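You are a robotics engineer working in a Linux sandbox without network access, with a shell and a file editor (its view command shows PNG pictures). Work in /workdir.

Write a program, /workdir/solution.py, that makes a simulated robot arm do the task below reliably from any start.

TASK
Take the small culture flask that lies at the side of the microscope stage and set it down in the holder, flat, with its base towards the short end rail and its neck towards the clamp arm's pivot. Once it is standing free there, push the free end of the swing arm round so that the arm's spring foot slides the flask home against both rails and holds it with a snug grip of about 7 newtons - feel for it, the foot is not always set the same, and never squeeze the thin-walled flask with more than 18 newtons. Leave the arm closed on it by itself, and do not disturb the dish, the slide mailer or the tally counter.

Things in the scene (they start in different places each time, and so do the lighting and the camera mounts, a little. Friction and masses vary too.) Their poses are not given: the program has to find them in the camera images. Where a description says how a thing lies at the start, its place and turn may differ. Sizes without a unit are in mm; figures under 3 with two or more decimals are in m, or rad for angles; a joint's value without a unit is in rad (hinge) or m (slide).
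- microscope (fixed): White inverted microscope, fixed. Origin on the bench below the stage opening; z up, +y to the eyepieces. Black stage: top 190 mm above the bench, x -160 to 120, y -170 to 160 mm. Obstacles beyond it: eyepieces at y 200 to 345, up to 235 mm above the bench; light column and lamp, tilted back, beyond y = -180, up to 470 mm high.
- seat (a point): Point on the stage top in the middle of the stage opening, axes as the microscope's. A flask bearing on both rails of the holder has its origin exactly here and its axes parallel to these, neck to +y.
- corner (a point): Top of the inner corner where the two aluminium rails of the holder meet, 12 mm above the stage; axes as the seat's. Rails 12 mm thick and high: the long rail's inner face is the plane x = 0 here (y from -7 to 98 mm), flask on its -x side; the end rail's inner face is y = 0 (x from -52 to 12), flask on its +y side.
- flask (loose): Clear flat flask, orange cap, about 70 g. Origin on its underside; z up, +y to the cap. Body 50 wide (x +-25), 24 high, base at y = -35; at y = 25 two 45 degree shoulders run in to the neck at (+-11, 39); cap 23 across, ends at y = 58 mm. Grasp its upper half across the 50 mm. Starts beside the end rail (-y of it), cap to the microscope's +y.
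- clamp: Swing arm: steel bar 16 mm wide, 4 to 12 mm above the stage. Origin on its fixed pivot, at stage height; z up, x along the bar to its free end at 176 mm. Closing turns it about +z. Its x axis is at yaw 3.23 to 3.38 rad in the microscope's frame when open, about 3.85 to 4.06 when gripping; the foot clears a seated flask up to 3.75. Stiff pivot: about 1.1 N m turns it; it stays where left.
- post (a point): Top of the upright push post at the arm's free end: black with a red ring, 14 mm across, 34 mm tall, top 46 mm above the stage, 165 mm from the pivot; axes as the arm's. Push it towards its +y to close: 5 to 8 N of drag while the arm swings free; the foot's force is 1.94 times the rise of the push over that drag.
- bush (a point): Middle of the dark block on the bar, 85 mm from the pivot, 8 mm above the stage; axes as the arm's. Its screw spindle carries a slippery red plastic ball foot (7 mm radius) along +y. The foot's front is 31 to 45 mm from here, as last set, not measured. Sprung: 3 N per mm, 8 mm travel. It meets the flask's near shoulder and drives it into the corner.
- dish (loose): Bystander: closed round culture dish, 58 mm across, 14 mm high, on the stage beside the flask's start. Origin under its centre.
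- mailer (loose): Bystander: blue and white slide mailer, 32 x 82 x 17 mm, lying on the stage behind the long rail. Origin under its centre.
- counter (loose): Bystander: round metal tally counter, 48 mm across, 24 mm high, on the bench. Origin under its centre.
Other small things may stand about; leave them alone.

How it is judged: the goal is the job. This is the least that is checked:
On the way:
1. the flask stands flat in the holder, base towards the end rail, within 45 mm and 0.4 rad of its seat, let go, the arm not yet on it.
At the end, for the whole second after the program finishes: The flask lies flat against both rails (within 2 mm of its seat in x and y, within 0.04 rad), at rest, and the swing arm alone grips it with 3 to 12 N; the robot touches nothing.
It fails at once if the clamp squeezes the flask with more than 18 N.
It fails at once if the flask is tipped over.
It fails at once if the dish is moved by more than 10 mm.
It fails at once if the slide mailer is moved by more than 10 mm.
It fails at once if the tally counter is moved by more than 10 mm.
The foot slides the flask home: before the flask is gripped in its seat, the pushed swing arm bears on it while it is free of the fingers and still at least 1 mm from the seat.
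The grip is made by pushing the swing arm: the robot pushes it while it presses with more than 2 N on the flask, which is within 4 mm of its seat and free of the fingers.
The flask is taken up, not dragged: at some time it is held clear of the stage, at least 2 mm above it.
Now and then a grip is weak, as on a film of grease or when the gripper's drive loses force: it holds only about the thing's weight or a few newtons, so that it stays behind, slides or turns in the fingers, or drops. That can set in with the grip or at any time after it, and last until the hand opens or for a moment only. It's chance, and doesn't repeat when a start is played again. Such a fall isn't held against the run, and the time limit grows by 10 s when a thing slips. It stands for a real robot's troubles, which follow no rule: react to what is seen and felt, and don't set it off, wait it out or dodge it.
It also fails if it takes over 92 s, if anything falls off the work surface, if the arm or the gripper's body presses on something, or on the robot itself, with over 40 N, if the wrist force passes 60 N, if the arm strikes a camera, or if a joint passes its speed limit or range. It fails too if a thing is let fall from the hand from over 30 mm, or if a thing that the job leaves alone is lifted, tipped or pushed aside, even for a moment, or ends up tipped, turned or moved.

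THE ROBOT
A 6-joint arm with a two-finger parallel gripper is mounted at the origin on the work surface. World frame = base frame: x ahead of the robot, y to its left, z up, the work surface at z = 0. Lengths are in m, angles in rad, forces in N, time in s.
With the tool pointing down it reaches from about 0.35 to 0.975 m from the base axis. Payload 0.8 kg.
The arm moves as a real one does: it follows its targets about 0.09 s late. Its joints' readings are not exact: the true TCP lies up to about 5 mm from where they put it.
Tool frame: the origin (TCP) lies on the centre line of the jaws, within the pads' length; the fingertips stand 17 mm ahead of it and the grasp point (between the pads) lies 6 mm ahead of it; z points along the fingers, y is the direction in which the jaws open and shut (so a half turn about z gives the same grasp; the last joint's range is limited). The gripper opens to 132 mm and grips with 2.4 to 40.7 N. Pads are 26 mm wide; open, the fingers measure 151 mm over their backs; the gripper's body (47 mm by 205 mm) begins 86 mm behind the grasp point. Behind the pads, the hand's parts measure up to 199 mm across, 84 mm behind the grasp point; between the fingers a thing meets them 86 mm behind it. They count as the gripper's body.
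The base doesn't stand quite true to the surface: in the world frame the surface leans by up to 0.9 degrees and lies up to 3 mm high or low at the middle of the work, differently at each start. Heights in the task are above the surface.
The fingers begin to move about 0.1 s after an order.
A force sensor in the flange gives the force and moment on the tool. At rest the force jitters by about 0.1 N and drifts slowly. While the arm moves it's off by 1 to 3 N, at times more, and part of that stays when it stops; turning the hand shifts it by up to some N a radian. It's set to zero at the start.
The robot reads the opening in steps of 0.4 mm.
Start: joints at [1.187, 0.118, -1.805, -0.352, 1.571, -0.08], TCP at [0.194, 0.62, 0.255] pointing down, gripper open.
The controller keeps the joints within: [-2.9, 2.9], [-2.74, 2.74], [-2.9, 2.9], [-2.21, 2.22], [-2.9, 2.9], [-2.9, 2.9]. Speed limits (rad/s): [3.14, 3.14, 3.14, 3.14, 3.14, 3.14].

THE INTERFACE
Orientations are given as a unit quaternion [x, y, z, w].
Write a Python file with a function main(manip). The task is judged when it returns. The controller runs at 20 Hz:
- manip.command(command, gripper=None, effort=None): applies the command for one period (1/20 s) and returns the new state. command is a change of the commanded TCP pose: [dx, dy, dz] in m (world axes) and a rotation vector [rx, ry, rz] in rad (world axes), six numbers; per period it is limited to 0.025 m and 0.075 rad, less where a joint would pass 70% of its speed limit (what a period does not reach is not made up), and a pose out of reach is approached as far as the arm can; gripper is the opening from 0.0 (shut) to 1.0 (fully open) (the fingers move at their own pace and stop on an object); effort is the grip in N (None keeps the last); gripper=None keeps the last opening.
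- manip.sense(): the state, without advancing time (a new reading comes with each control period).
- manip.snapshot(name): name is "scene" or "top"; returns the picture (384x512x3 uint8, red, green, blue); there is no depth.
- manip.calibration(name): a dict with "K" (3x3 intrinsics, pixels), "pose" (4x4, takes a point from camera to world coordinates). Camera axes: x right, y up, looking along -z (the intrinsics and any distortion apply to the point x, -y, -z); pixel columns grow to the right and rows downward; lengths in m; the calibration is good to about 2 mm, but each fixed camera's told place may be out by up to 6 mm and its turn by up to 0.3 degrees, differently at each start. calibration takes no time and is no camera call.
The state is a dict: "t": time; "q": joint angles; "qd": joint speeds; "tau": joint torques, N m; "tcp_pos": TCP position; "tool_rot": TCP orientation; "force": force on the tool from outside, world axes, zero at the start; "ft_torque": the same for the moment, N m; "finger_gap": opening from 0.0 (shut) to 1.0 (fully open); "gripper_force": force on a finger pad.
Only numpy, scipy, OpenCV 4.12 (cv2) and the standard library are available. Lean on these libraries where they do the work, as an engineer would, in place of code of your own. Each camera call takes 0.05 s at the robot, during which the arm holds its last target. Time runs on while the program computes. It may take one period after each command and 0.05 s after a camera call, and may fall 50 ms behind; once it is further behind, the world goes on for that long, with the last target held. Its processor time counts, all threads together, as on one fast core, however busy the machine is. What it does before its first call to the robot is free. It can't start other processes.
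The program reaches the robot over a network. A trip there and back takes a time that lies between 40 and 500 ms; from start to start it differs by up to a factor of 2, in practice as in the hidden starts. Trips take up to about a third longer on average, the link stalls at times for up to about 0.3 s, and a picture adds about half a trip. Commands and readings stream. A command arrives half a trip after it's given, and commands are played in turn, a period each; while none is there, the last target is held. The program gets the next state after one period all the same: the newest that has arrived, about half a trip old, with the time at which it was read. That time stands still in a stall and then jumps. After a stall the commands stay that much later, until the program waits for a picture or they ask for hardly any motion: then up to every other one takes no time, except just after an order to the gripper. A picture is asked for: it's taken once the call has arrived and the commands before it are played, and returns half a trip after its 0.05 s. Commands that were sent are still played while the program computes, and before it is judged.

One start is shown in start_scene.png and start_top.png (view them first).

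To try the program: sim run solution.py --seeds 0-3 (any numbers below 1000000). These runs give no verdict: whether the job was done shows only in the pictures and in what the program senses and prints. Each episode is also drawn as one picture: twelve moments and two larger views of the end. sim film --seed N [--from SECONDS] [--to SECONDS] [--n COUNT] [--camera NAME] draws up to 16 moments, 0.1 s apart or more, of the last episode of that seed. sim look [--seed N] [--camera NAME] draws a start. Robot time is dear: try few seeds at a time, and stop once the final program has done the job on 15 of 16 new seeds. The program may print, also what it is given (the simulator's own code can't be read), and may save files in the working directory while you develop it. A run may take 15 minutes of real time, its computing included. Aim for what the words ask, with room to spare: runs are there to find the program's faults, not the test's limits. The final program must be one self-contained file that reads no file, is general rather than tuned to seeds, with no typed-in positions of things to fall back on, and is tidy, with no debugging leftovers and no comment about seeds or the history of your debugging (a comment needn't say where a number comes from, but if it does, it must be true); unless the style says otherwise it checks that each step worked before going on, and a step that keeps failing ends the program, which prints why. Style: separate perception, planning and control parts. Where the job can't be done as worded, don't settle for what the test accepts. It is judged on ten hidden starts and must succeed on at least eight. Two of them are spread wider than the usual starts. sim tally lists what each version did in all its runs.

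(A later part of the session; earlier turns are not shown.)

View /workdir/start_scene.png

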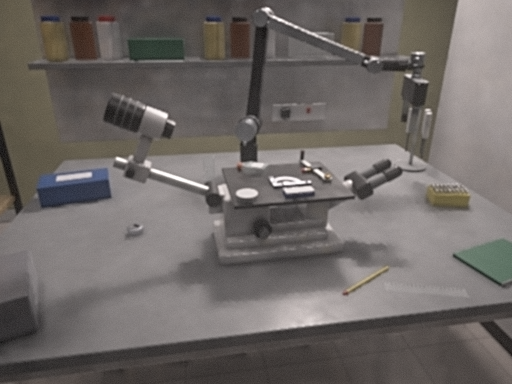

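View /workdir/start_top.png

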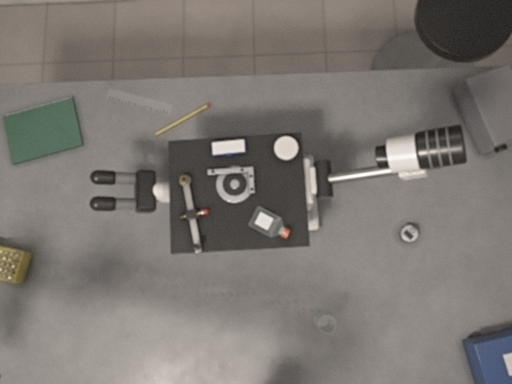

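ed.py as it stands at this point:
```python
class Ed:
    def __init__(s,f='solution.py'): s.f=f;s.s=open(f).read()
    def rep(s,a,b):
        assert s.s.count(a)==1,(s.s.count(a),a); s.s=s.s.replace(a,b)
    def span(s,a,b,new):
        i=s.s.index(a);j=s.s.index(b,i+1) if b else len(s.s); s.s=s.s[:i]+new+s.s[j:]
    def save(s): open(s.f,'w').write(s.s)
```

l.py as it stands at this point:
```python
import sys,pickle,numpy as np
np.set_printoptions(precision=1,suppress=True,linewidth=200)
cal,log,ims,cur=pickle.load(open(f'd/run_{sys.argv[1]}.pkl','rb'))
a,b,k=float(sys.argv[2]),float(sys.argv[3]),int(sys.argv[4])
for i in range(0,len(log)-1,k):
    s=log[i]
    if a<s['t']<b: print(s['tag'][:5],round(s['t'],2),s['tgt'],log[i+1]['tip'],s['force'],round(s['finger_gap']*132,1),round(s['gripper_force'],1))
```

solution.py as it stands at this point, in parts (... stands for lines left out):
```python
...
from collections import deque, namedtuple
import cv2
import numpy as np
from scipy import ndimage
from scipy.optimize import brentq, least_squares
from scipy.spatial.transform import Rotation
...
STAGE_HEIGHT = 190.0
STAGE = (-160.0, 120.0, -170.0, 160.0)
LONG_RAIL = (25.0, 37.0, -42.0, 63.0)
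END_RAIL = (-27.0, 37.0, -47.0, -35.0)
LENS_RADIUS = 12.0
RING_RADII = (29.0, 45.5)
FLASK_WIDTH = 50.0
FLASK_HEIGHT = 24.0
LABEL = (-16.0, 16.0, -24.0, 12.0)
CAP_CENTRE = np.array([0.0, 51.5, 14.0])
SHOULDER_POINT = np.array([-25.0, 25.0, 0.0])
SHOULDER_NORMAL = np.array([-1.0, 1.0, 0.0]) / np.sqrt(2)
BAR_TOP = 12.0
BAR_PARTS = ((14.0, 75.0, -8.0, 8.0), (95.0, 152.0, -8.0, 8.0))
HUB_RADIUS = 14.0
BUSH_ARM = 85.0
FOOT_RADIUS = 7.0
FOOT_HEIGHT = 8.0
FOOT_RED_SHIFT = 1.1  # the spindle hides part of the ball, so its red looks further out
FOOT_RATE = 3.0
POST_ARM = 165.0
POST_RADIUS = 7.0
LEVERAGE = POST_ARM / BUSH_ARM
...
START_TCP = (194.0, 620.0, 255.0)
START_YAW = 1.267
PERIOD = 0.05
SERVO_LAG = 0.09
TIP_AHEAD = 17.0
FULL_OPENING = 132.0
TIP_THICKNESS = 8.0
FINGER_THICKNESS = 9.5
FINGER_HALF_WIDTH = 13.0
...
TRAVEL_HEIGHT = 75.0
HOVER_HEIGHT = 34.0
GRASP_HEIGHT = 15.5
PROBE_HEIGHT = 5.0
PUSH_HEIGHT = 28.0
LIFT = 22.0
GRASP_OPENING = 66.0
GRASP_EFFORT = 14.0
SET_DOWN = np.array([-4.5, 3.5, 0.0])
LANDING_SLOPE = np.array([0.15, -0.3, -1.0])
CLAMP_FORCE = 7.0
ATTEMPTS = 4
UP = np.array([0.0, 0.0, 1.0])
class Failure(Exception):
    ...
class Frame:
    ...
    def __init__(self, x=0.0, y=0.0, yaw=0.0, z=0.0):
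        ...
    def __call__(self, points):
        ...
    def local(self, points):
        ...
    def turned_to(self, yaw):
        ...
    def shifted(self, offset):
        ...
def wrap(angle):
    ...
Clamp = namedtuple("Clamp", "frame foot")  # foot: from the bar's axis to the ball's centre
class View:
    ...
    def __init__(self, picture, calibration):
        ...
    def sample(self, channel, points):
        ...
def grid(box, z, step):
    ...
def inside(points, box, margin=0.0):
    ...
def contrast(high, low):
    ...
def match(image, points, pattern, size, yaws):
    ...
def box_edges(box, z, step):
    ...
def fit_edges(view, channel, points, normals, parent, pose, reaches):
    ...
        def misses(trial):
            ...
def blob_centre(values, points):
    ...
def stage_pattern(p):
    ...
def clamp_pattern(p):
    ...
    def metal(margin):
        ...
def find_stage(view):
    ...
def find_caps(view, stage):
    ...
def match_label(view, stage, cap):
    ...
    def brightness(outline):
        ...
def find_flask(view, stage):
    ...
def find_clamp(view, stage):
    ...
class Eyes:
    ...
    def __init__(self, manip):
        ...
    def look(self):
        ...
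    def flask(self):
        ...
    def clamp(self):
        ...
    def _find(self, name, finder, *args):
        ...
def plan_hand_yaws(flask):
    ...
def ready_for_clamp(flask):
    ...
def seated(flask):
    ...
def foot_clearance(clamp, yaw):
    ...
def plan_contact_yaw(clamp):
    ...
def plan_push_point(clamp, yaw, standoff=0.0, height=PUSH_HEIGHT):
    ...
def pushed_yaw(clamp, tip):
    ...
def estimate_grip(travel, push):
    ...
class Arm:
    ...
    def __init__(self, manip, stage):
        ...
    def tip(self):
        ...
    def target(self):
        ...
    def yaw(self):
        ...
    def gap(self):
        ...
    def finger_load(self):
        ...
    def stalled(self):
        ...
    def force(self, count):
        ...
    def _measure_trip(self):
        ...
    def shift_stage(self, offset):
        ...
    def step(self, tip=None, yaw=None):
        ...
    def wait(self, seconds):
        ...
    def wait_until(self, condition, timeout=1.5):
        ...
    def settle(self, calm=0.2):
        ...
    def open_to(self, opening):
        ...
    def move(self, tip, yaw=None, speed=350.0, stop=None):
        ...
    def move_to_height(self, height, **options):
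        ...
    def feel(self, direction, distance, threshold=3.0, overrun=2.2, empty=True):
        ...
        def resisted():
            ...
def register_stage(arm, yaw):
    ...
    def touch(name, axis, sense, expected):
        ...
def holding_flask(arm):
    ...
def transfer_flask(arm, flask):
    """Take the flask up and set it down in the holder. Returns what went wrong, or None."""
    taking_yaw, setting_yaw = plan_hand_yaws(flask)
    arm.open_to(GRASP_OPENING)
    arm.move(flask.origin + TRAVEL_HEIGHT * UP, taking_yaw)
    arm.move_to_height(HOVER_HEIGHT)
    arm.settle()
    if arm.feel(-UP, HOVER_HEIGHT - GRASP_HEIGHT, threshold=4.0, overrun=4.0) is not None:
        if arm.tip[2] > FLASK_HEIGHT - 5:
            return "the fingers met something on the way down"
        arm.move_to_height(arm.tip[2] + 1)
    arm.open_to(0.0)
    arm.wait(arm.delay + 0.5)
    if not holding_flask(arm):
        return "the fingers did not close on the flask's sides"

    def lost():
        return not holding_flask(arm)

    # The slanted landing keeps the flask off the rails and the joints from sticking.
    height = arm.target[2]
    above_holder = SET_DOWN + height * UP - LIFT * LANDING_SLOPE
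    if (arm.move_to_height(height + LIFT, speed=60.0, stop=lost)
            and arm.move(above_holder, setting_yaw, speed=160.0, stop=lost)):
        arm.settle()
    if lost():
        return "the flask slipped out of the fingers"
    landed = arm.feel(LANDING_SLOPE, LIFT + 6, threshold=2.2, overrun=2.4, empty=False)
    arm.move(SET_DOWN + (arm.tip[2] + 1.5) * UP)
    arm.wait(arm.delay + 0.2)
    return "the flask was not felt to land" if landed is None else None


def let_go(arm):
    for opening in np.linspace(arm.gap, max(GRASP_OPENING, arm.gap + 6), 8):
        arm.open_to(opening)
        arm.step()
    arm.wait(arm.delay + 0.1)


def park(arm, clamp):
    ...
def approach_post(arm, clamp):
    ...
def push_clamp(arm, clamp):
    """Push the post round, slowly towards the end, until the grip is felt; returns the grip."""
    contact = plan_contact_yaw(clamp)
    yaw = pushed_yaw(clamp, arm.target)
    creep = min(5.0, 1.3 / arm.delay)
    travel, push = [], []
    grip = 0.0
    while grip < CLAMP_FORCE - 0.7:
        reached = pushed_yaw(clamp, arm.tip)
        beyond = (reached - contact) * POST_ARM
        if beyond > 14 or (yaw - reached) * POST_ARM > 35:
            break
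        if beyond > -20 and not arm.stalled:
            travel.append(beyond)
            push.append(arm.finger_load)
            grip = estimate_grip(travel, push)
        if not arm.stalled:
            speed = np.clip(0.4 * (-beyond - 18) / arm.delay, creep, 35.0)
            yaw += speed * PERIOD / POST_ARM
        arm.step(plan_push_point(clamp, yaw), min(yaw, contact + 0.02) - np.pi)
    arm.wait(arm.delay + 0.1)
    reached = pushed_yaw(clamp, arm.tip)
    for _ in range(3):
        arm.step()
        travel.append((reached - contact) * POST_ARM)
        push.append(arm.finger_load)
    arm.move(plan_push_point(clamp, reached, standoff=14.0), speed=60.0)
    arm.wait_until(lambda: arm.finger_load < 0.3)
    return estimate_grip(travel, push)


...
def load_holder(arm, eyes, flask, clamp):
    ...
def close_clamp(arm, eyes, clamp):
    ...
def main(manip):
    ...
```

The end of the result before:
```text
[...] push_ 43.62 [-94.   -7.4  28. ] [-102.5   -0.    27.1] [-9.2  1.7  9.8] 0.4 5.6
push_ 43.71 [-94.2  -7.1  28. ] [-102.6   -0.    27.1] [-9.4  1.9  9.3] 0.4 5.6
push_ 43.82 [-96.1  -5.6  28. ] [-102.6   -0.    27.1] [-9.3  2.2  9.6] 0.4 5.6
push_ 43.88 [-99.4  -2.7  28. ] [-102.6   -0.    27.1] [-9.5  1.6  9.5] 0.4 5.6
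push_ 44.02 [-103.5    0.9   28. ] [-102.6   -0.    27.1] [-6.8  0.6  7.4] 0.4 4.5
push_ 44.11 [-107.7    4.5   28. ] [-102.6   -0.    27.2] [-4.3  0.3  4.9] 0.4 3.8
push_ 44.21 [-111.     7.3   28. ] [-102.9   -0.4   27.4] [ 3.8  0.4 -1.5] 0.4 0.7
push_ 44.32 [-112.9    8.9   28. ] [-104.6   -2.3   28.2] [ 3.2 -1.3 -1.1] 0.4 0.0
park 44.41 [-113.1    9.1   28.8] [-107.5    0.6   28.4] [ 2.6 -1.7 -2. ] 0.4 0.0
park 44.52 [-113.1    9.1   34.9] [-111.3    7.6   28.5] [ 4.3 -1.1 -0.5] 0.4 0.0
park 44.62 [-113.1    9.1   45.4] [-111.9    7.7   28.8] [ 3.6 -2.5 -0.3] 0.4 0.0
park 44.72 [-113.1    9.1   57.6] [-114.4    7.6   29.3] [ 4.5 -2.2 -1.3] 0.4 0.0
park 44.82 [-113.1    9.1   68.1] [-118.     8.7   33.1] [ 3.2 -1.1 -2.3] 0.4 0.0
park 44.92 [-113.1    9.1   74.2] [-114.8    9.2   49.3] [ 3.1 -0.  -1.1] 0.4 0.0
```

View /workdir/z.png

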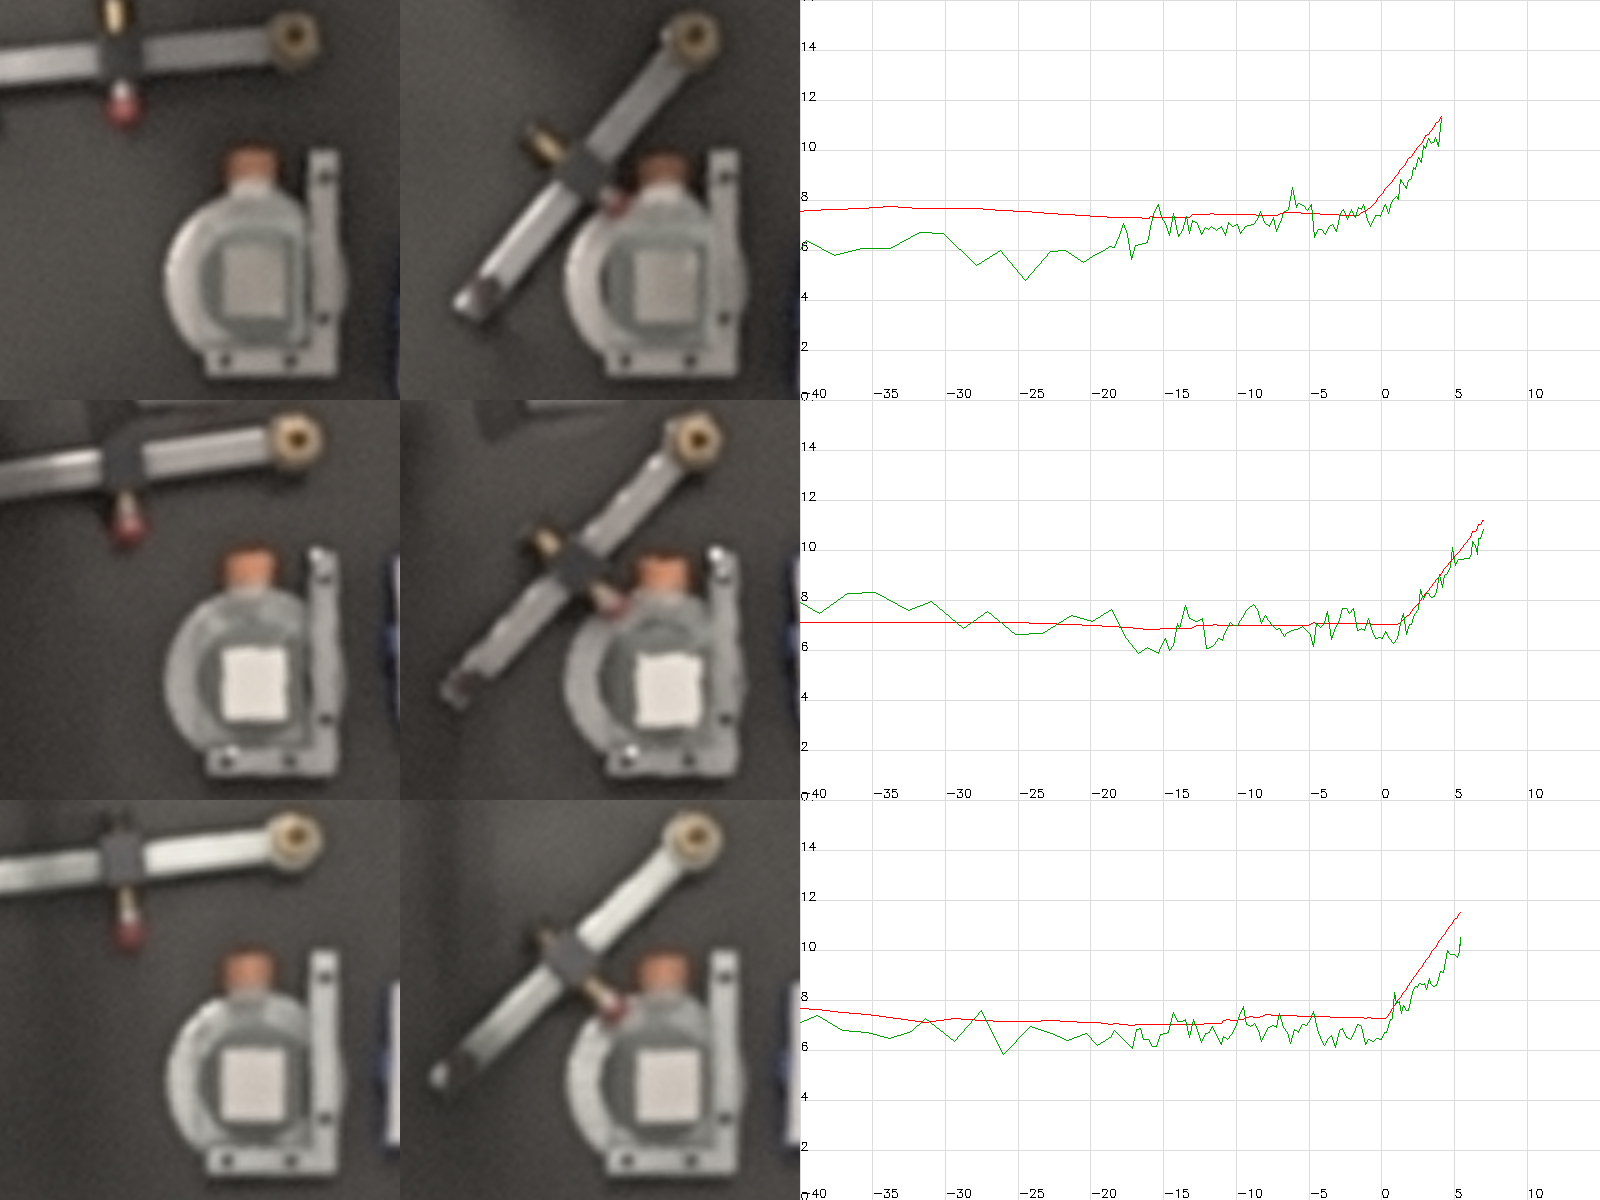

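```bash
cd /workdir; python3 - <<'E'
from ed import Ed
e=Ed()
e.span('    landed = arm.feel(LANDING','def let_go','''    return None if land_flask(arm) else "the flask was not felt to land"


def land_flask(arm):
    """Lower the flask until it touches, then ease off until the hand no longer leans on it."""
    hanging = arm.force(6)[2]
    landed = arm.feel(LANDING_SLOPE, LIFT + 7, threshold=2.0, overrun=2.2, empty=False)
    rest = SET_DOWN + arm.tip[2] * UP
    arm.move(rest)
    for rise in np.arange(0.0, 7.0, 1.5 / arm.delay * PERIOD):
        arm.step(rest + rise * UP)
        if arm.force(3)[2] < hanging + 2.0:
            break
    return landed is not None


''')
e.rep('CLAMP_FORCE - 0.7','CLAMP_FORCE - 1.0')
e.save()
E
cat solution.py tail.py > dev.py; cat dev.py - > dev2.py <<'E'
_cc=close_clamp
def close_clamp(arm,eyes,clamp):
    _cc(arm,eyes,clamp)
    arm.wait(2);eyes.look();c=eyes.clamp()
    approach_post(arm,c);yaw=pushed_yaw(clamp,arm.target);c0=plan_contact_yaw(clamp);out=[]
    for i in range(200):
        yaw+=.3/165;arm.step(plan_push_point(clamp,yaw))
        if i%3==0 and arm.finger_load>.2: out.append(f'{(pushed_yaw(clamp,arm.tip)-c0)*165:.1f}:{arm.finger_load:.1f}')
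        if arm.finger_load>12.3:break
    print(' '.join(out))
E
sim run dev2.py --seeds 0
```

```bash
cd /workdir; python3 l.py 358958 25.6 29.3 2
```

```text
seed 0: ran (58.7 s, 0.28 s of it while the program computed)
  peaks (forces smoothed over 0.04 s; joint_speed as a share of its limit): {'wrist_N': 18.0, 'joint_speed': 0.55}
  printed:
    0.0 find_stage [599.7   89.53 190.39] -0.120 
    0.0 find_flask [-99.86 -97.02   0.  ] -0.848 
    0.0 find_clamp ([ 14.59 117.98   0.  ] 3.227, 24.2) contact 4.005
    16.1 register_stage None [596.47  86.82 197.11] -0.120 delay 0.18
    27.3 transfer_flask None 
    30.4 find_flask [-7.42  2.62  0.  ] -0.012 
    45.0 push_clamp 7.278517234851332 travel 4.2 knee -0.5
    46.7 find_clamp ([ 14.8  118.95   0.  ] 4.024, 23.5) seen grip 3.1 spring 2.3
    46.7 find_flask [0.15 0.28 0.  ] -0.008 
    Done: the flask is seated and gripped with about 7.3 N.
    49.2 find_clamp ([ 14.8  118.92   0.  ] 4.023, 23.5) seen grip 3.1 spring 2.1
    4.1:0.8 4.1:2.4 4.2:4.9 4.2:6.5 4.1:6.7 4.1:8.5 4.1:10.0 4.2:11.3 4.8:11.8 5.4:12.1
    d/run_358958.pkl
seed 0 drawn, picture: /workdir/pics/film_7_0.png
1 run
```

```text
trans 25.65 [-4.4  3.3 14.8] [-4.4  4.5 18.3] [-1.8  0.  -0.7] 50.0 13.9
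trans 25.75 [-4.2  2.9 13.6] [-4.2  4.1 17.2] [-2.4  0.1  0.4] 50.0 13.9
trans 25.78 [-4.   2.6 12.4] [-4.2  4.  16.8] [-2.   0.6  0.1] 50.0 13.9
trans 25.78 [-4.   2.4 11.8] [-4.2  4.  16.8] [-2.   0.6  0.1] 50.0 13.9
trans 26.05 [-4.   2.4 11.8] [-2.4  4.1 16.2] [-3.   0.3  3.2] 50.0 13.9
trans 26.15 [-4.   2.4 11.8] [-1.8  4.  16.1] [-3.3 -0.4  4.1] 50.0 13.9
trans 26.24 [-4.   2.4 11.8] [-1.6  4.  16.1] [-4.2 -0.   5.4] 50.0 13.9
trans 26.34 [-4.2  3.  14. ] [-1.6  4.  16.1] [-4.1 -0.2  5.7] 50.0 13.9
trans 26.44 [-4.5  3.5 16.1] [-1.6  4.  16.1] [-3.6  0.1  5.8] 50.0 13.9
trans 26.55 [-4.5  3.5 16.5] [-1.6  4.  16.1] [-0.8  0.   4.2] 50.0 13.9
trans 26.65 [-4.5  3.5 17.3] [-2.1  3.6 16. ] [-0.5  0.2  5. ] 50.0 13.9
trans 26.74 [-4.5  3.5 18.1] [-2.4  3.4 16. ] [-0.6  0.2  5.6] 50.0 14.0
trans 26.85 [-4.5  3.5 18.9] [-2.9  3.1 16. ] [-1.2  0.1  5.4] 49.6 14.0
trans 26.92 [-4.5  3.5 19.8] [-3.3  3.  15.9] [-0.4  0.3  4.9] 49.6 14.0
trans 26.92 [-4.5  3.5 20.6] [-3.3  3.  15.9] [-0.4  0.3  4.9] 49.6 14.0
trans 27.14 [-4.5  3.5 21.4] [-4.3  2.5 15.9] [0.  0.1 4. ] 49.6 14.0
trans 27.24 [-4.5  3.5 22.2] [-5.   2.2 16. ] [-0.   1.1  3.6] 49.6 14.0
trans 27.34 [-4.5  3.5 23. ] [-6.   1.9 16.1] [-0.2  0.6  1.9] 49.6 14.0
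let_g 27.45 [-4.5  3.5 23. ] [-6.9  1.7 16.2] [-0.7  0.1  1.2] 49.6 14.0
let_g 27.55 [-4.5  3.5 23. ] [-7.6  1.7 16.3] [-1.6  0.5 -0.5] 49.6 14.0
let_g 27.65 [-4.5  3.5 23. ] [-7.7  1.8 16.8] [-2.1  0.2 -1.5] 49.6 14.0
let_g 27.73 [-4.5  3.5 23. ] [-6.7  2.1 18.7] [-2.1 -0.3 -1.4] 50.7 0.0
let_g 27.85 [-4.5  3.5 23. ] [-4.9  3.1 22.3] [-3.1  0.3 -0.3] 55.2 0.0
let_g 27.95 [-4.5  3.5 23. ] [-4.8  3.4 22.7] [-2.5 -0.  -0.4] 59.7 0.0
let_g 28.04 [-4.5  3.5 23. ] [-4.6  3.6 22.9] [-2.3  0.1 -0.2] 64.2 0.0
park 28.15 [-4.5  3.5 26.5] [-4.6  3.7 23. ] [-2.   0.2 -1.2] 65.7 0.0
park 28.25 [-4.5  3.5 36. ] [-4.4  3.8 23.1] [-2.3  0.1 -1.2] 66.0 0.0
park 28.34 [-4.5  3.5 49. ] [-4.3  3.8 23.3] [-2.1  0.5 -0.7] 66.0 0.0
park 28.42 [-4.5  3.5 62. ] [-4.3  3.8 25.4] [-3.2  0.1 -0.7] 66.0 0.0
park 28.42 [-4.5  3.5 71.5] [-4.3  3.8 25.4] [-3.2  0.1 -0.7] 66.0 0.0
park 28.42 [-4.5  3.5 75. ] [-4.3  3.8 25.4] [-3.2  0.1 -0.7] 66.0 0.0
park 28.74 [-5.3  5.1 75. ] [-2.3  4.2 63.8] [-3.1  0.9  0.8] 66.0 0.0
park 28.84 [-7.9  9.8 75. ] [-4.2  3.8 69.1] [-2.7  0.  -2. ] 66.0 0.0
park 28.94 [-12.   17.4  75. ] [-3.7  4.  75. ] [-1.3  0.3  0.6] 66.0 0.0
park 29.04 [-17.5  27.8  75. ] [-3.9  3.9 76.4] [-1.7 -0.2 -1.2] 66.0 0.0
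park 29.15 [-24.4  40.5  75. ] [-5.2  5.5 76.3] [-0.8 -1.3 -1.2] 66.0 0.0
park 29.25 [-32.3  55.2  75. ] [-6.2  9.1 79.1] [-1.5 -0.8 -0.8] 66.0 0.0
```

```bash
cd /workdir; python3 - <<'E'
from ed import Ed
e=Ed()
e.span('    return None if land_flask','def let_go','''    touched = arm.feel(LANDING_SLOPE, LIFT + 1.8, empty=False)
    if touched is not None:
        arm.move_to_height(touched[2] + 3)
        arm.wait(arm.delay)
    return None


''')
e.save()
E
cat solution.py tail.py > dev.py; sim run dev.py --seeds 3,8,11,15,20,23 | grep -v -e drawn -e printed
```

```text
seed 3: ran (49.96 s, 0.24 s of it while the program computed)
  peaks (forces smoothed over 0.04 s; joint_speed as a share of its limit): {'wrist_N': 13.69, 'joint_speed': 0.47}
    0.0 find_stage [650.02  14.5  189.12] 0.020 
    0.0 find_flask [ -69.95 -103.7     0.  ] 2.479 
    0.0 find_clamp ([ 14.93 118.25   0.  ] 3.228, 36.6) contact 3.858
    17.2 register_stage None [651.77  16.02 192.36] 0.020 delay 0.19
    30.2 transfer_flask None 
    33.5 find_flask [-9.35  5.51  0.  ] -0.025 
    46.6 push_clamp 7.463211110409568 travel 3.8 knee -1.1
    48.3 find_clamp ([ 14.64 118.22   0.  ] 3.880, 35.9) seen grip 5.2 spring 2.3
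    48.3 find_flask [0.85 0.27 0.  ] -0.034 
    Done: the flask is seated and gripped with about 7.5 N.
    d/run_346201.pkl
seed 8: ran (50.01 s, 0.26 s of it while the program computed)
  peaks (forces smoothed over 0.04 s; joint_speed as a share of its limit): {'wrist_N': 14.04, 'joint_speed': 0.5}
    0.0 find_stage [636.91  64.3  186.86] 0.066 
    0.0 find_flask [ -61.76 -130.53    0.  ] 1.557 
    0.0 find_clamp ([ 15.55 118.03   0.  ] 3.361, 26.4) contact 3.971
    17.3 register_stage None [637.98  65.2  192.06] 0.066 delay 0.20
    29.0 transfer_flask None 
    32.5 find_flask [-3.98  2.91  0.  ] 0.004 
    46.4 push_clamp 7.6945635764037865 travel 8.6 knee 3.6
    48.2 find_clamp ([ 16.13 119.62   0.  ] 4.020, 24.1) seen grip 10.2 spring 6.9
    48.2 find_flask [-0.05 -0.51  0.  ] 0.003 
    Done: the flask is seated and gripped with about 7.7 N.
    d/run_379830.pkl
seed 11: ran (50.9 s, 0.23 s of it while the program computed)
  peaks (forces smoothed over 0.04 s; joint_speed as a share of its limit): {'wrist_N': 14.74, 'joint_speed': 0.52}
    0.0 find_stage [ 551.47 -110.32  183.77] -0.110 
    0.0 find_flask [-95.1  -78.62   0.  ] 2.263 
    0.0 find_clamp ([ 15.27 118.19   0.  ] 3.371, 27.6) contact 3.961
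    18.0 register_stage None [ 558.96 -112.53  190.43] -0.110 delay 0.19
    30.4 transfer_flask None 
    33.9 find_flask [-4.53  2.03  0.  ] 0.025 
    47.4 push_clamp 7.96305747154881 travel 8.2 knee 3.0
    49.2 find_clamp ([ 14.97 119.02   0.  ] 4.012, 24.9) seen grip 10.4 spring 8.1
    49.2 find_flask [-0.6  -0.42  0.  ] 0.013 
    Done: the flask is seated and gripped with about 8.0 N.
    d/run_340468.pkl
seed 15: ran (53.12 s, 0.17 s of it while the program computed)
  peaks (forces smoothed over 0.04 s; joint_speed as a share of its limit): {'wrist_N': 14.62, 'joint_speed': 0.55}
    0.0 find_stage [561.64 125.5  193.31] -0.110 
    0.0 find_flask [-81.06 -72.51   0.  ] -2.691 
    0.0 find_clamp ([ 16.4  116.41   0.  ] 3.273, 35.9) contact 3.840
    17.9 register_stage None [566.46 121.07 192.94] -0.110 delay 0.20
    32.3 transfer_flask None 
    35.4 find_flask [-5.05  0.01  0.  ] -0.030 
    49.8 push_clamp 7.420194131486556 travel 5.7 knee 0.9
    51.5 find_clamp ([ 16.19 117.52   0.  ] 3.891, 34.4) seen grip 10.5 spring 4.4
    51.5 find_flask [ 1.74 -1.3   0.  ] -0.021 
    Done: the flask is seated and gripped with about 7.4 N.
    d/run_345046.pkl
seed 20: ran (50.71 s, 0.28 s of it while the program computed)
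  peaks (forces smoothed over 0.04 s; joint_speed as a share of its limit): {'wrist_N': 14.3, 'joint_speed': 0.52}
    0.0 find_stage [676.96 -37.08 193.07] 0.009 
    0.0 find_flask [ -54.71 -107.57    0.  ] -2.172 
    0.0 find_clamp ([ 15.19 118.02   0.  ] 3.293, 33.0) contact 3.896
    18.8 register_stage None [679.77 -35.32 194.34] 0.009 delay 0.20
    30.9 transfer_flask None 
    34.0 find_flask [-3.98  2.56  0.  ] 0.024 
    47.3 push_clamp -0.9255516003159916 travel 7.1 knee 7.7
    49.0 find_clamp ([ 15.2  118.27   0.  ] 3.938, 30.7) seen grip 10.3 spring 6.9
    49.0 find_flask [-0.16 -0.22  0.  ] 0.011 
    Done: the flask is seated and gripped with about -0.9 N.
    d/run_361875.pkl
seed 23: ran (47.75 s, 0.24 s of it while the program computed)
  peaks (forces smoothed over 0.04 s; joint_speed as a share of its limit): {'wrist_N': 15.86, 'joint_speed': 0.56}
    0.0 find_stage [506.6  102.18 192.36] -0.095 
    0.0 find_flask [ -66.8  -108.18    0.  ] -1.291 
    0.0 find_clamp ([ 15.2  117.38   0.  ] 3.226, 32.4) contact 3.897
    16.4 register_stage None [509.32 105.59 194.3 ] -0.095 delay 0.19
    27.0 transfer_flask None 
    30.1 find_flask [-2.76  2.95  0.  ] -0.024 
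    44.4 push_clamp 7.150830871918622 travel 4.7 knee 0.0
    46.1 find_clamp ([ 16.12 117.46   0.  ] 3.926, 30.0) seen grip 9.3 spring 7.3
    46.1 find_flask [1.29 0.02 0.  ] -0.026 
    Done: the flask is seated and gripped with about 7.2 N.
    d/run_356966.pkl
6 run
```

```bash
cd /workdir; python3 v.py 346201 345046 361875 356966; python3 l.py 361875 45.4 47.4 1;echo; python3 l.py 346201 22.5 31.5 4;echo; python3 l.py 345046 23.5 33.5 5
```

View /workdir/z.png

```text
push_ 45.43 [-109.1    8.2   28. ] [-112.9   15.7   26.7] [-4.4  4.5  8.7] 0.4 4.1
push_ 45.48 [-108.9    8.    28. ] [-112.8   15.6   26.7] [-4.3  4.4  8.2] 0.4 4.1
push_ 45.53 [-108.8    7.8   28. ] [-112.7   15.4   26.7] [-4.9  4.   8.2] 0.4 4.2
push_ 45.58 [-108.6    7.7   28. ] [-112.6   15.3   26.7] [-5.   4.1  8. ] 0.4 4.3
push_ 45.64 [-108.4    7.5   28. ] [-112.4   15.1   26.7] [-4.9  4.6  8.1] 0.4 4.3
push_ 45.69 [-108.3    7.3   28. ] [-112.3   15.    26.7] [-4.9  4.6  8.5] 0.4 4.4
push_ 45.73 [-108.1    7.1   28. ] [-112.1   14.9   26.7] [-5.1  4.5  8. ] 0.4 4.5
push_ 45.78 [-107.9    6.9   28. ] [-112.    14.7   26.7] [-5.2  4.6  8.2] 0.4 4.5
push_ 45.84 [-107.7    6.7   28. ] [-111.9   14.6   26.7] [-5.1  4.8  8.6] 0.4 4.6
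push_ 45.88 [-107.6    6.5   28. ] [-111.8   14.4   26.7] [-4.8  4.4  8.3] 0.4 4.7
push_ 45.94 [-107.4    6.4   28. ] [-111.6   14.3   26.7] [-5.   3.7  8. ] 0.4 4.8
push_ 45.98 [-107.2    6.2   28. ] [-111.5   14.2   26.7] [-5.5  4.6  8.1] 0.4 4.8
push_ 46.03 [-107.1    6.    28. ] [-111.4   14.    26.7] [-5.7  5.4  8.7] 0.4 4.9
push_ 46.08 [-106.9    5.8   28. ] [-111.3   13.9   26.7] [-6.   5.1  9. ] 0.4 5.0
push_ 46.14 [-106.7    5.6   28. ] [-111.1   13.7   26.7] [-6.4  4.8  8.8] 0.4 5.1
push_ 46.19 [-106.6    5.4   28. ] [-111.    13.6   26.7] [-6.7  5.   9.1] 0.4 5.1
push_ 46.23 [-106.4    5.2   28. ] [-110.8   13.4   26.7] [-7.   5.4  9.1] 0.4 5.2
push_ 46.28 [-106.2    5.1   28. ] [-110.7   13.3   26.7] [-7.3  5.8  9.2] 0.4 5.2
push_ 46.34 [-106.2    5.1   28. ] [-110.5   13.1   26.7] [-7.5  4.8  9.4] 0.4 5.4
push_ 46.38 [-106.2    5.1   28. ] [-110.4   13.    26.7] [-7.8  5.   9.7] 0.4 5.4
push_ 46.44 [-106.2    5.1   28. ] [-109.7   13.1   26. ] [-2.   4.5  9. ] 0.4 6.2
push_ 46.48 [-106.2    5.1   28. ] [-110.2   13.    24.6] [-1.1  4.4  2.3] 0.4 2.1
push_ 46.53 [-106.2    5.1   28. ] [-110.1   13.    24.6] [-1.7  4.4  4.3] 0.4 2.9
push_ 46.58 [-106.2    5.1   28. ] [-110.1   13.    24.7] [-1.4  3.7  4.6] 0.4 3.1
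push_ 46.64 [-106.2    5.1   28. ] [-110.1   13.    24.7] [-2.3  4.7  5.1] 0.4 3.3
push_ 46.68 [-106.2    5.1   28. ] [-110.1   13.    24.7] [-2.9  4.5  5. ] 0.4 3.3
push_ 46.74 [-106.2    5.1   28. ] [-110.1   13.    24.7] [-2.8  4.2  4.7] 0.4 3.3
push_ 46.78 [-106.5    5.3   28. ] [-110.1   13.    24.6] [-3.   4.5  4.9] 0.4 3.3
push_ 46.84 [-107.3    6.1   28. ] [-110.1   13.    24.6] [-2.7  4.3  5.2] 0.4 3.3
push_ 46.89 [-108.5    7.4   28. ] [-110.1   13.    24.7] [-2.6  4.4  4.6] 0.4 3.3
push_ 46.93 [-110.1    9.1   28. ] [-110.1   13.    24.7] [-3.   4.6  4.7] 0.4 3.4
push_ 46.98 [-112.    11.1   28. ] [-110.1   13.    24.7] [-2.7  4.4  4.9] 0.4 3.3
push_ 47.04 [-114.1   13.2   28. ] [-110.1   13.    24.7] [-1.6  3.9  4.2] 0.4 3.0
push_ 47.08 [-116.1   15.3   28. ] [-110.3   13.    24.9] [1.5 3.3 0.7] 0.4 1.6
push_ 47.13 [-118.    17.2   28. ] [-111.3   11.7   25.1] [1.3 1.4 0.6] 0.4 0.8
push_ 47.18 [-119.6   18.9   28. ] [-112.9   10.1   25.8] [ 2.4 -0.8  0.9] 0.4 1.3
push_ 47.23 [-120.9   20.2   28. ] [-114.6    8.5   27. ] [3.8 0.  0.7] 0.4 0.0
push_ 47.28 [-121.6   21.    28. ] [-116.3    7.9   28. ] [ 3.3 -1.   0.1] 0.4 0.0
push_ 47.34 [-121.9   21.3   28. ] [-117.9   11.3   28.4] [ 3.9 -0.5  0.5] 0.4 0.0
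park 47.38 [-121.9   21.3   28.8] [-119.1   12.6   28.3] [ 3.  -0.1  0.1] 0.4 0.0

trans 22.7 [ -69.9 -103.7   15.5] [ -69.8 -103.5   15.6] [-0.3 -1.2 -0.8] 66.0 0.0
trans 22.9 [ -69.9 -103.7   15.5] [ -69.6 -103.6   15.7] [ 0.2 -0.9 -1. ] 66.0 0.0
trans 23.11 [ -69.9 -103.7   15.5] [ -69.5 -103.6   15.9] [ 0.7 -1.2 -0.8] 49.6 14.0
trans 23.3 [ -69.9 -103.7   15.5] [ -69.5 -103.6   15.9] [ 1.3 -1.3 -1.1] 49.6 14.0
trans 23.51 [ -69.9 -103.7   15.9] [ -69.5 -103.6   15.9] [ 0.9 -1.2 -1.1] 49.6 14.0
trans 23.71 [ -69.9 -103.7   23.7] [ -69.6 -103.6   15.9] [ 1.1 -1.3 -0.7] 49.6 14.0
trans 23.9 [ -69.9 -103.7   34.3] [ -73.8 -102.3   16.6] [ 0.5 -0.7 -1.8] 49.6 14.0
trans 24.11 [ -69.9 -103.6   37.5] [ -70.3 -103.4   33.2] [ 0.3 -0.5 -1.8] 49.6 14.0
trans 24.31 [ -68.8 -101.6   37.5] [ -70.2 -103.5   36.4] [-0.5 -1.  -2.7] 49.6 14.0
trans 24.51 [-66.3 -97.1  37.5] [ -68.5 -101.3   38.4] [-0.3 -1.5 -0.9] 49.6 14.0
trans 24.7 [-62.6 -90.2  37.5] [-66.  -96.5  40.9] [ 1.5 -3.7 -1.4] 49.6 14.0
trans 24.9 [-57.7 -81.2  37.5] [-62.  -89.2  42.3] [ 0.6 -1.9 -1.1] 49.6 14.0
trans 25.1 [-51.9 -70.7  37.5] [-57.  -80.   42.4] [-0.  -1.3 -1.5] 49.6 14.0
trans 25.29 [-45.6 -59.   37.5] [-51.3 -69.8  42.5] [ 1.4 -2.2 -1.5] 49.6 14.0
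trans 25.5 [-38.9 -46.8  37.5] [-44.6 -57.6  42.5] [-0.7 -3.6 -2.1] 49.6 14.0
trans 25.7 [-32.2 -34.6  37.5] [-37.9 -45.3  42.5] [-0.4 -4.7 -1.7] 49.6 14.0
trans 25.91 [-25.8 -22.9  37.5] [-31.  -32.6  42.5] [-0.3 -4.6 -1.1] 49.6 14.0
trans 26.09 [-20.1 -12.4  37.5] [-25.2 -22.1  42.6] [-1.4 -1.6 -4. ] 49.6 14.0
trans 26.3 [-15.2  -3.4  37.5] [-19.3 -11.3  42.6] [-1.1 -3.5 -2.2] 49.6 4.8
trans 26.51 [-11.4   3.5  37.5] [-14.4  -2.3  42.6] [-2.2 -3.8 -2.3] 49.2 14.0
trans 26.7 [-8.9  8.  37.5] [-11.1   3.9  42.6] [-2.5 -4.  -1.5] 49.2 14.0
trans 26.89 [-7.8 10.  37.5] [-8.9  7.9 42.6] [-1.3 -4.1 -1.7] 49.2 14.0
trans 27.11 [-7.8 10.1 37.5] [-7.7  9.8 41. ] [-1.7 -3.7 -2.3] 49.2 14.0
trans 27.31 [-7.8 10.1 37.5] [-7.6 10.  38.6] [-2.7 -3.9 -2.1] 49.2 14.0
trans 27.51 [-7.8 10.1 37.5] [-7.5 10.2 37.8] [-2.6 -3.5 -2. ] 49.2 14.0
trans 27.71 [-7.7  9.9 36.9] [-7.5 10.2 37.7] [-2.2 -4.4 -2.5] 49.2 14.0
trans 27.91 [-7.4  9.2 34.6] [-7.2 10.3 37.4] [-2.1 -3.7 -1.5] 49.2 14.0
trans 28.11 [-7.   8.5 32.3] [-5.6 10.2 36.6] [-2.4 -3.7 -1.9] 49.2 14.0
trans 28.31 [-6.7  7.8 30. ] [-4.2 10.1 35.8] [-1.8 -3.3 -2. ] 49.2 14.0
trans 28.5 [-6.3  7.1 27.7] [-4.4  9.  32.7] [-1.7 -3.  -1.6] 49.2 14.0
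trans 28.69 [-6.   6.5 25.3] [-5.2  7.6 28.6] [-2.1 -2.7 -1.3] 49.2 14.0
trans 28.9 [-5.6  5.8 23. ] [-4.7  6.7 26.6] [-1.4 -3.  -0.8] 49.2 14.0
trans 29.1 [-5.3  5.1 20.7] [-4.5  5.7 24.2] [-2.2 -3.3  0.1] 49.2 14.0
trans 29.31 [-4.9  4.4 18.4] [-4.3  4.4 21.4] [-3.4 -3.3  1.6] 49.2 14.0
trans 29.49 [-4.6  3.7 16.1] [-3.1  4.1 20.8] [-2.7 -2.9  2.8] 49.6 14.0
trans 29.68 [-4.6  3.7 16.1] [-2.1  4.1 20.4] [-3.4 -3.   5.7] 49.6 14.0
trans 29.91 [-4.6  3.7 20.9] [-1.9  4.1 20.4] [-3.2 -2.9  5.8] 49.6 14.0
trans 30.11 [-4.6  3.7 23.4] [-2.5  4.1 20.5] [-0.2 -3.6  5.9] 49.6 14.0
let_g 30.31 [-4.6  3.7 23.4] [-2.7  4.2 20.5] [-0.7 -3.8  5.3] 49.6 14.0
let_g 30.5 [-4.6  3.7 23.4] [-8.4  3.6 13.8] [-3.1 -3.6 -3.9] 51.9 0.0
let_g 30.71 [-4.6  3.7 23.4] [-7.3  4.1 16.2] [-0.5 -3.6  0.6] 61.6 0.0
let_g 30.89 [-4.6  3.7 23.4] [-6.3  4.1 19.1] [-1.2 -3.7 -0.5] 66.0 0.0
park 31.11 [-4.6  3.7 36.3] [-5.5  3.6 22.8] [-1.2 -3.5 -1.9] 66.0 0.0
park 31.3 [-4.6  3.7 62.1] [-4.7  3.5 40.3] [-1.3 -3.3 -1.4] 66.0 0.0

trans 23.57 [-81.1 -72.5  21.7] [-80.6 -72.4  27.9] [-0.4 -5.   0.9] 66.0 0.0
trans 23.93 [-81.1 -72.5  18.7] [-80.  -72.2  24.2] [-0.5 -4.8  1.1] 66.0 0.0
trans 24.18 [-81.1 -72.5  15.5] [-80.3 -72.4  19.9] [-0.5 -4.6  1.2] 66.0 0.0
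trans 24.43 [-81.1 -72.5  15.5] [-80.8 -72.4  15.7] [-2.  -3.8  1.3] 66.0 0.0
trans 24.68 [-81.1 -72.5  15.5] [-80.6 -72.4  15.9] [-2.2 -3.8  1.6] 51.9 0.9
trans 24.93 [-81.1 -72.5  15.5] [-80.6 -72.5  15.9] [-0.9 -4.   0.8] 49.6 14.0
trans 25.18 [-81.1 -72.5  17. ] [-80.6 -72.5  15.9] [-0.6 -4.1  0.7] 49.6 14.0
trans 25.43 [-81.1 -72.5  29.3] [-81.9 -72.5  16. ] [ 0.4 -4.1  2. ] 49.6 14.0
trans 25.67 [-81.1 -72.5  37.5] [-82.7 -72.6  28.3] [-0.4 -4.3 -0.8] 49.6 14.0
trans 25.93 [-79.9 -71.2  37.5] [-81.1 -72.4  36.7] [-1.4 -5.3 -0.3] 49.6 14.0
trans 26.18 [-76.6 -67.5  37.5] [-79.3 -70.1  39.8] [-0.7 -5.  -0.4] 49.6 14.0
trans 26.42 [-71.3 -61.5  37.5] [-76.1 -66.1  39.8] [-0.6 -6.   0.1] 49.6 14.0
trans 26.68 [-64.3 -53.6  37.5] [-70.2 -59.3  39.9] [ 0.2 -5.4 -0.4] 49.6 14.0
trans 26.93 [-56.1 -44.4  37.5] [-62.8 -51.1  39.9] [-0.3 -2.7  0.2] 49.6 14.0
trans 27.18 [-47.2 -34.3  37.5] [-54.3 -41.6  40. ] [ 0.3 -3.2  1.4] 49.6 14.0
trans 27.43 [-38.1 -24.   37.5] [-45.3 -31.4  40. ] [ 1.  -2.4  0.3] 49.6 14.0
trans 27.68 [-29.4 -14.2  37.5] [-36.3 -21.2  40.1] [-0.3 -1.9 -0.4] 49.6 14.0
trans 27.93 [-21.6  -5.5  37.5] [-29.4 -14.1  40.1] [ 0.2 -0.9  0.5] 49.6 14.0
trans 28.18 [-15.2   1.7  37.5] [-22.   -5.8  40.2] [-0.5 -0.9 -0.6] 49.6 14.0
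trans 28.43 [-10.7   6.9  37.5] [-15.8   2.   40.1] [ 0.4 -0.6  0.3] 49.6 14.0
trans 28.68 [-8.2  9.6 37.5] [-11.2   7.   40.1] [-1.6  0.9  0.7] 49.6 14.0
trans 28.93 [-7.8 10.1 37.5] [-8.5  9.9 40.1] [-1.3 -0.8 -0.2] 49.6 14.0
trans 29.18 [-7.8 10.1 37.5] [-7.7 10.3 38.4] [-1.3 -0.3  0.3] 49.6 14.0
trans 29.43 [-7.8 10.1 37.5] [-7.5 10.4 37.9] [-1.5 -0.4  0.1] 49.6 14.0
trans 29.68 [-7.5  9.4 35.2] [-7.1 10.5 37.8] [-1.5 -0.6  0.8] 49.6 14.0
trans 29.93 [-7.   8.6 32.4] [-5.6 10.9 37.1] [-1.6  0.2  0.7] 49.6 14.0
trans 30.18 [-6.6  7.7 29.6] [-4.  10.4 36. ] [-1.1  0.4  1. ] 49.6 14.0
trans 30.43 [-6.2  6.9 26.8] [-5.4  8.2 30. ] [-0.8  0.5  0.6] 49.6 14.0
trans 30.68 [-5.8  6.  24. ] [-5.4  6.8 26.3] [-1.3 -0.1  0.6] 49.6 14.0
trans 30.91 [-5.4  5.2 21.2] [-5.1  5.9 23.5] [-1.   0.4  1.3] 49.6 14.0
trans 31.18 [-4.9  4.4 18.4] [-4.7  5.1 20.5] [-1.   1.1  0.7] 49.6 14.0
trans 31.43 [-4.5  3.5 15.6] [-4.3  4.3 17.7] [-1.1  0.3  0.8] 49.6 14.0
trans 31.68 [-4.2  3.  13.7] [-2.7  4.2 17.1] [-2.2  0.3  3.4] 49.6 14.0
trans 31.93 [-4.2  3.  14.3] [-2.3  4.  16.9] [-2.7  0.5  5.8] 49.6 14.0
trans 32.17 [-4.2  3.  19.9] [-2.9  3.8 16.8] [0.3 0.6 6. ] 49.6 14.0
let_g 32.42 [-4.2  3.  19.9] [-3.7  3.4 16.8] [0.5 0.4 5.8] 49.6 14.0
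let_g 32.67 [-4.2  3.  19.9] [-5.9  2.6 15.1] [-1.7  0.8  1. ] 54.8 0.0
let_g 32.92 [-4.2  3.  19.9] [-7.7  2.1 13.2] [-0.6  0.3  2.2] 65.3 0.0
park 33.17 [-4.2  3.  26.8] [-6.5  2.3 16.6] [-1.2  1.   1.2] 66.0 0.0
park 33.42 [-4.2  3.  57.2] [-4.5  2.9 37.4] [-0.2  1.2  2.4] 66.0 0.0
```

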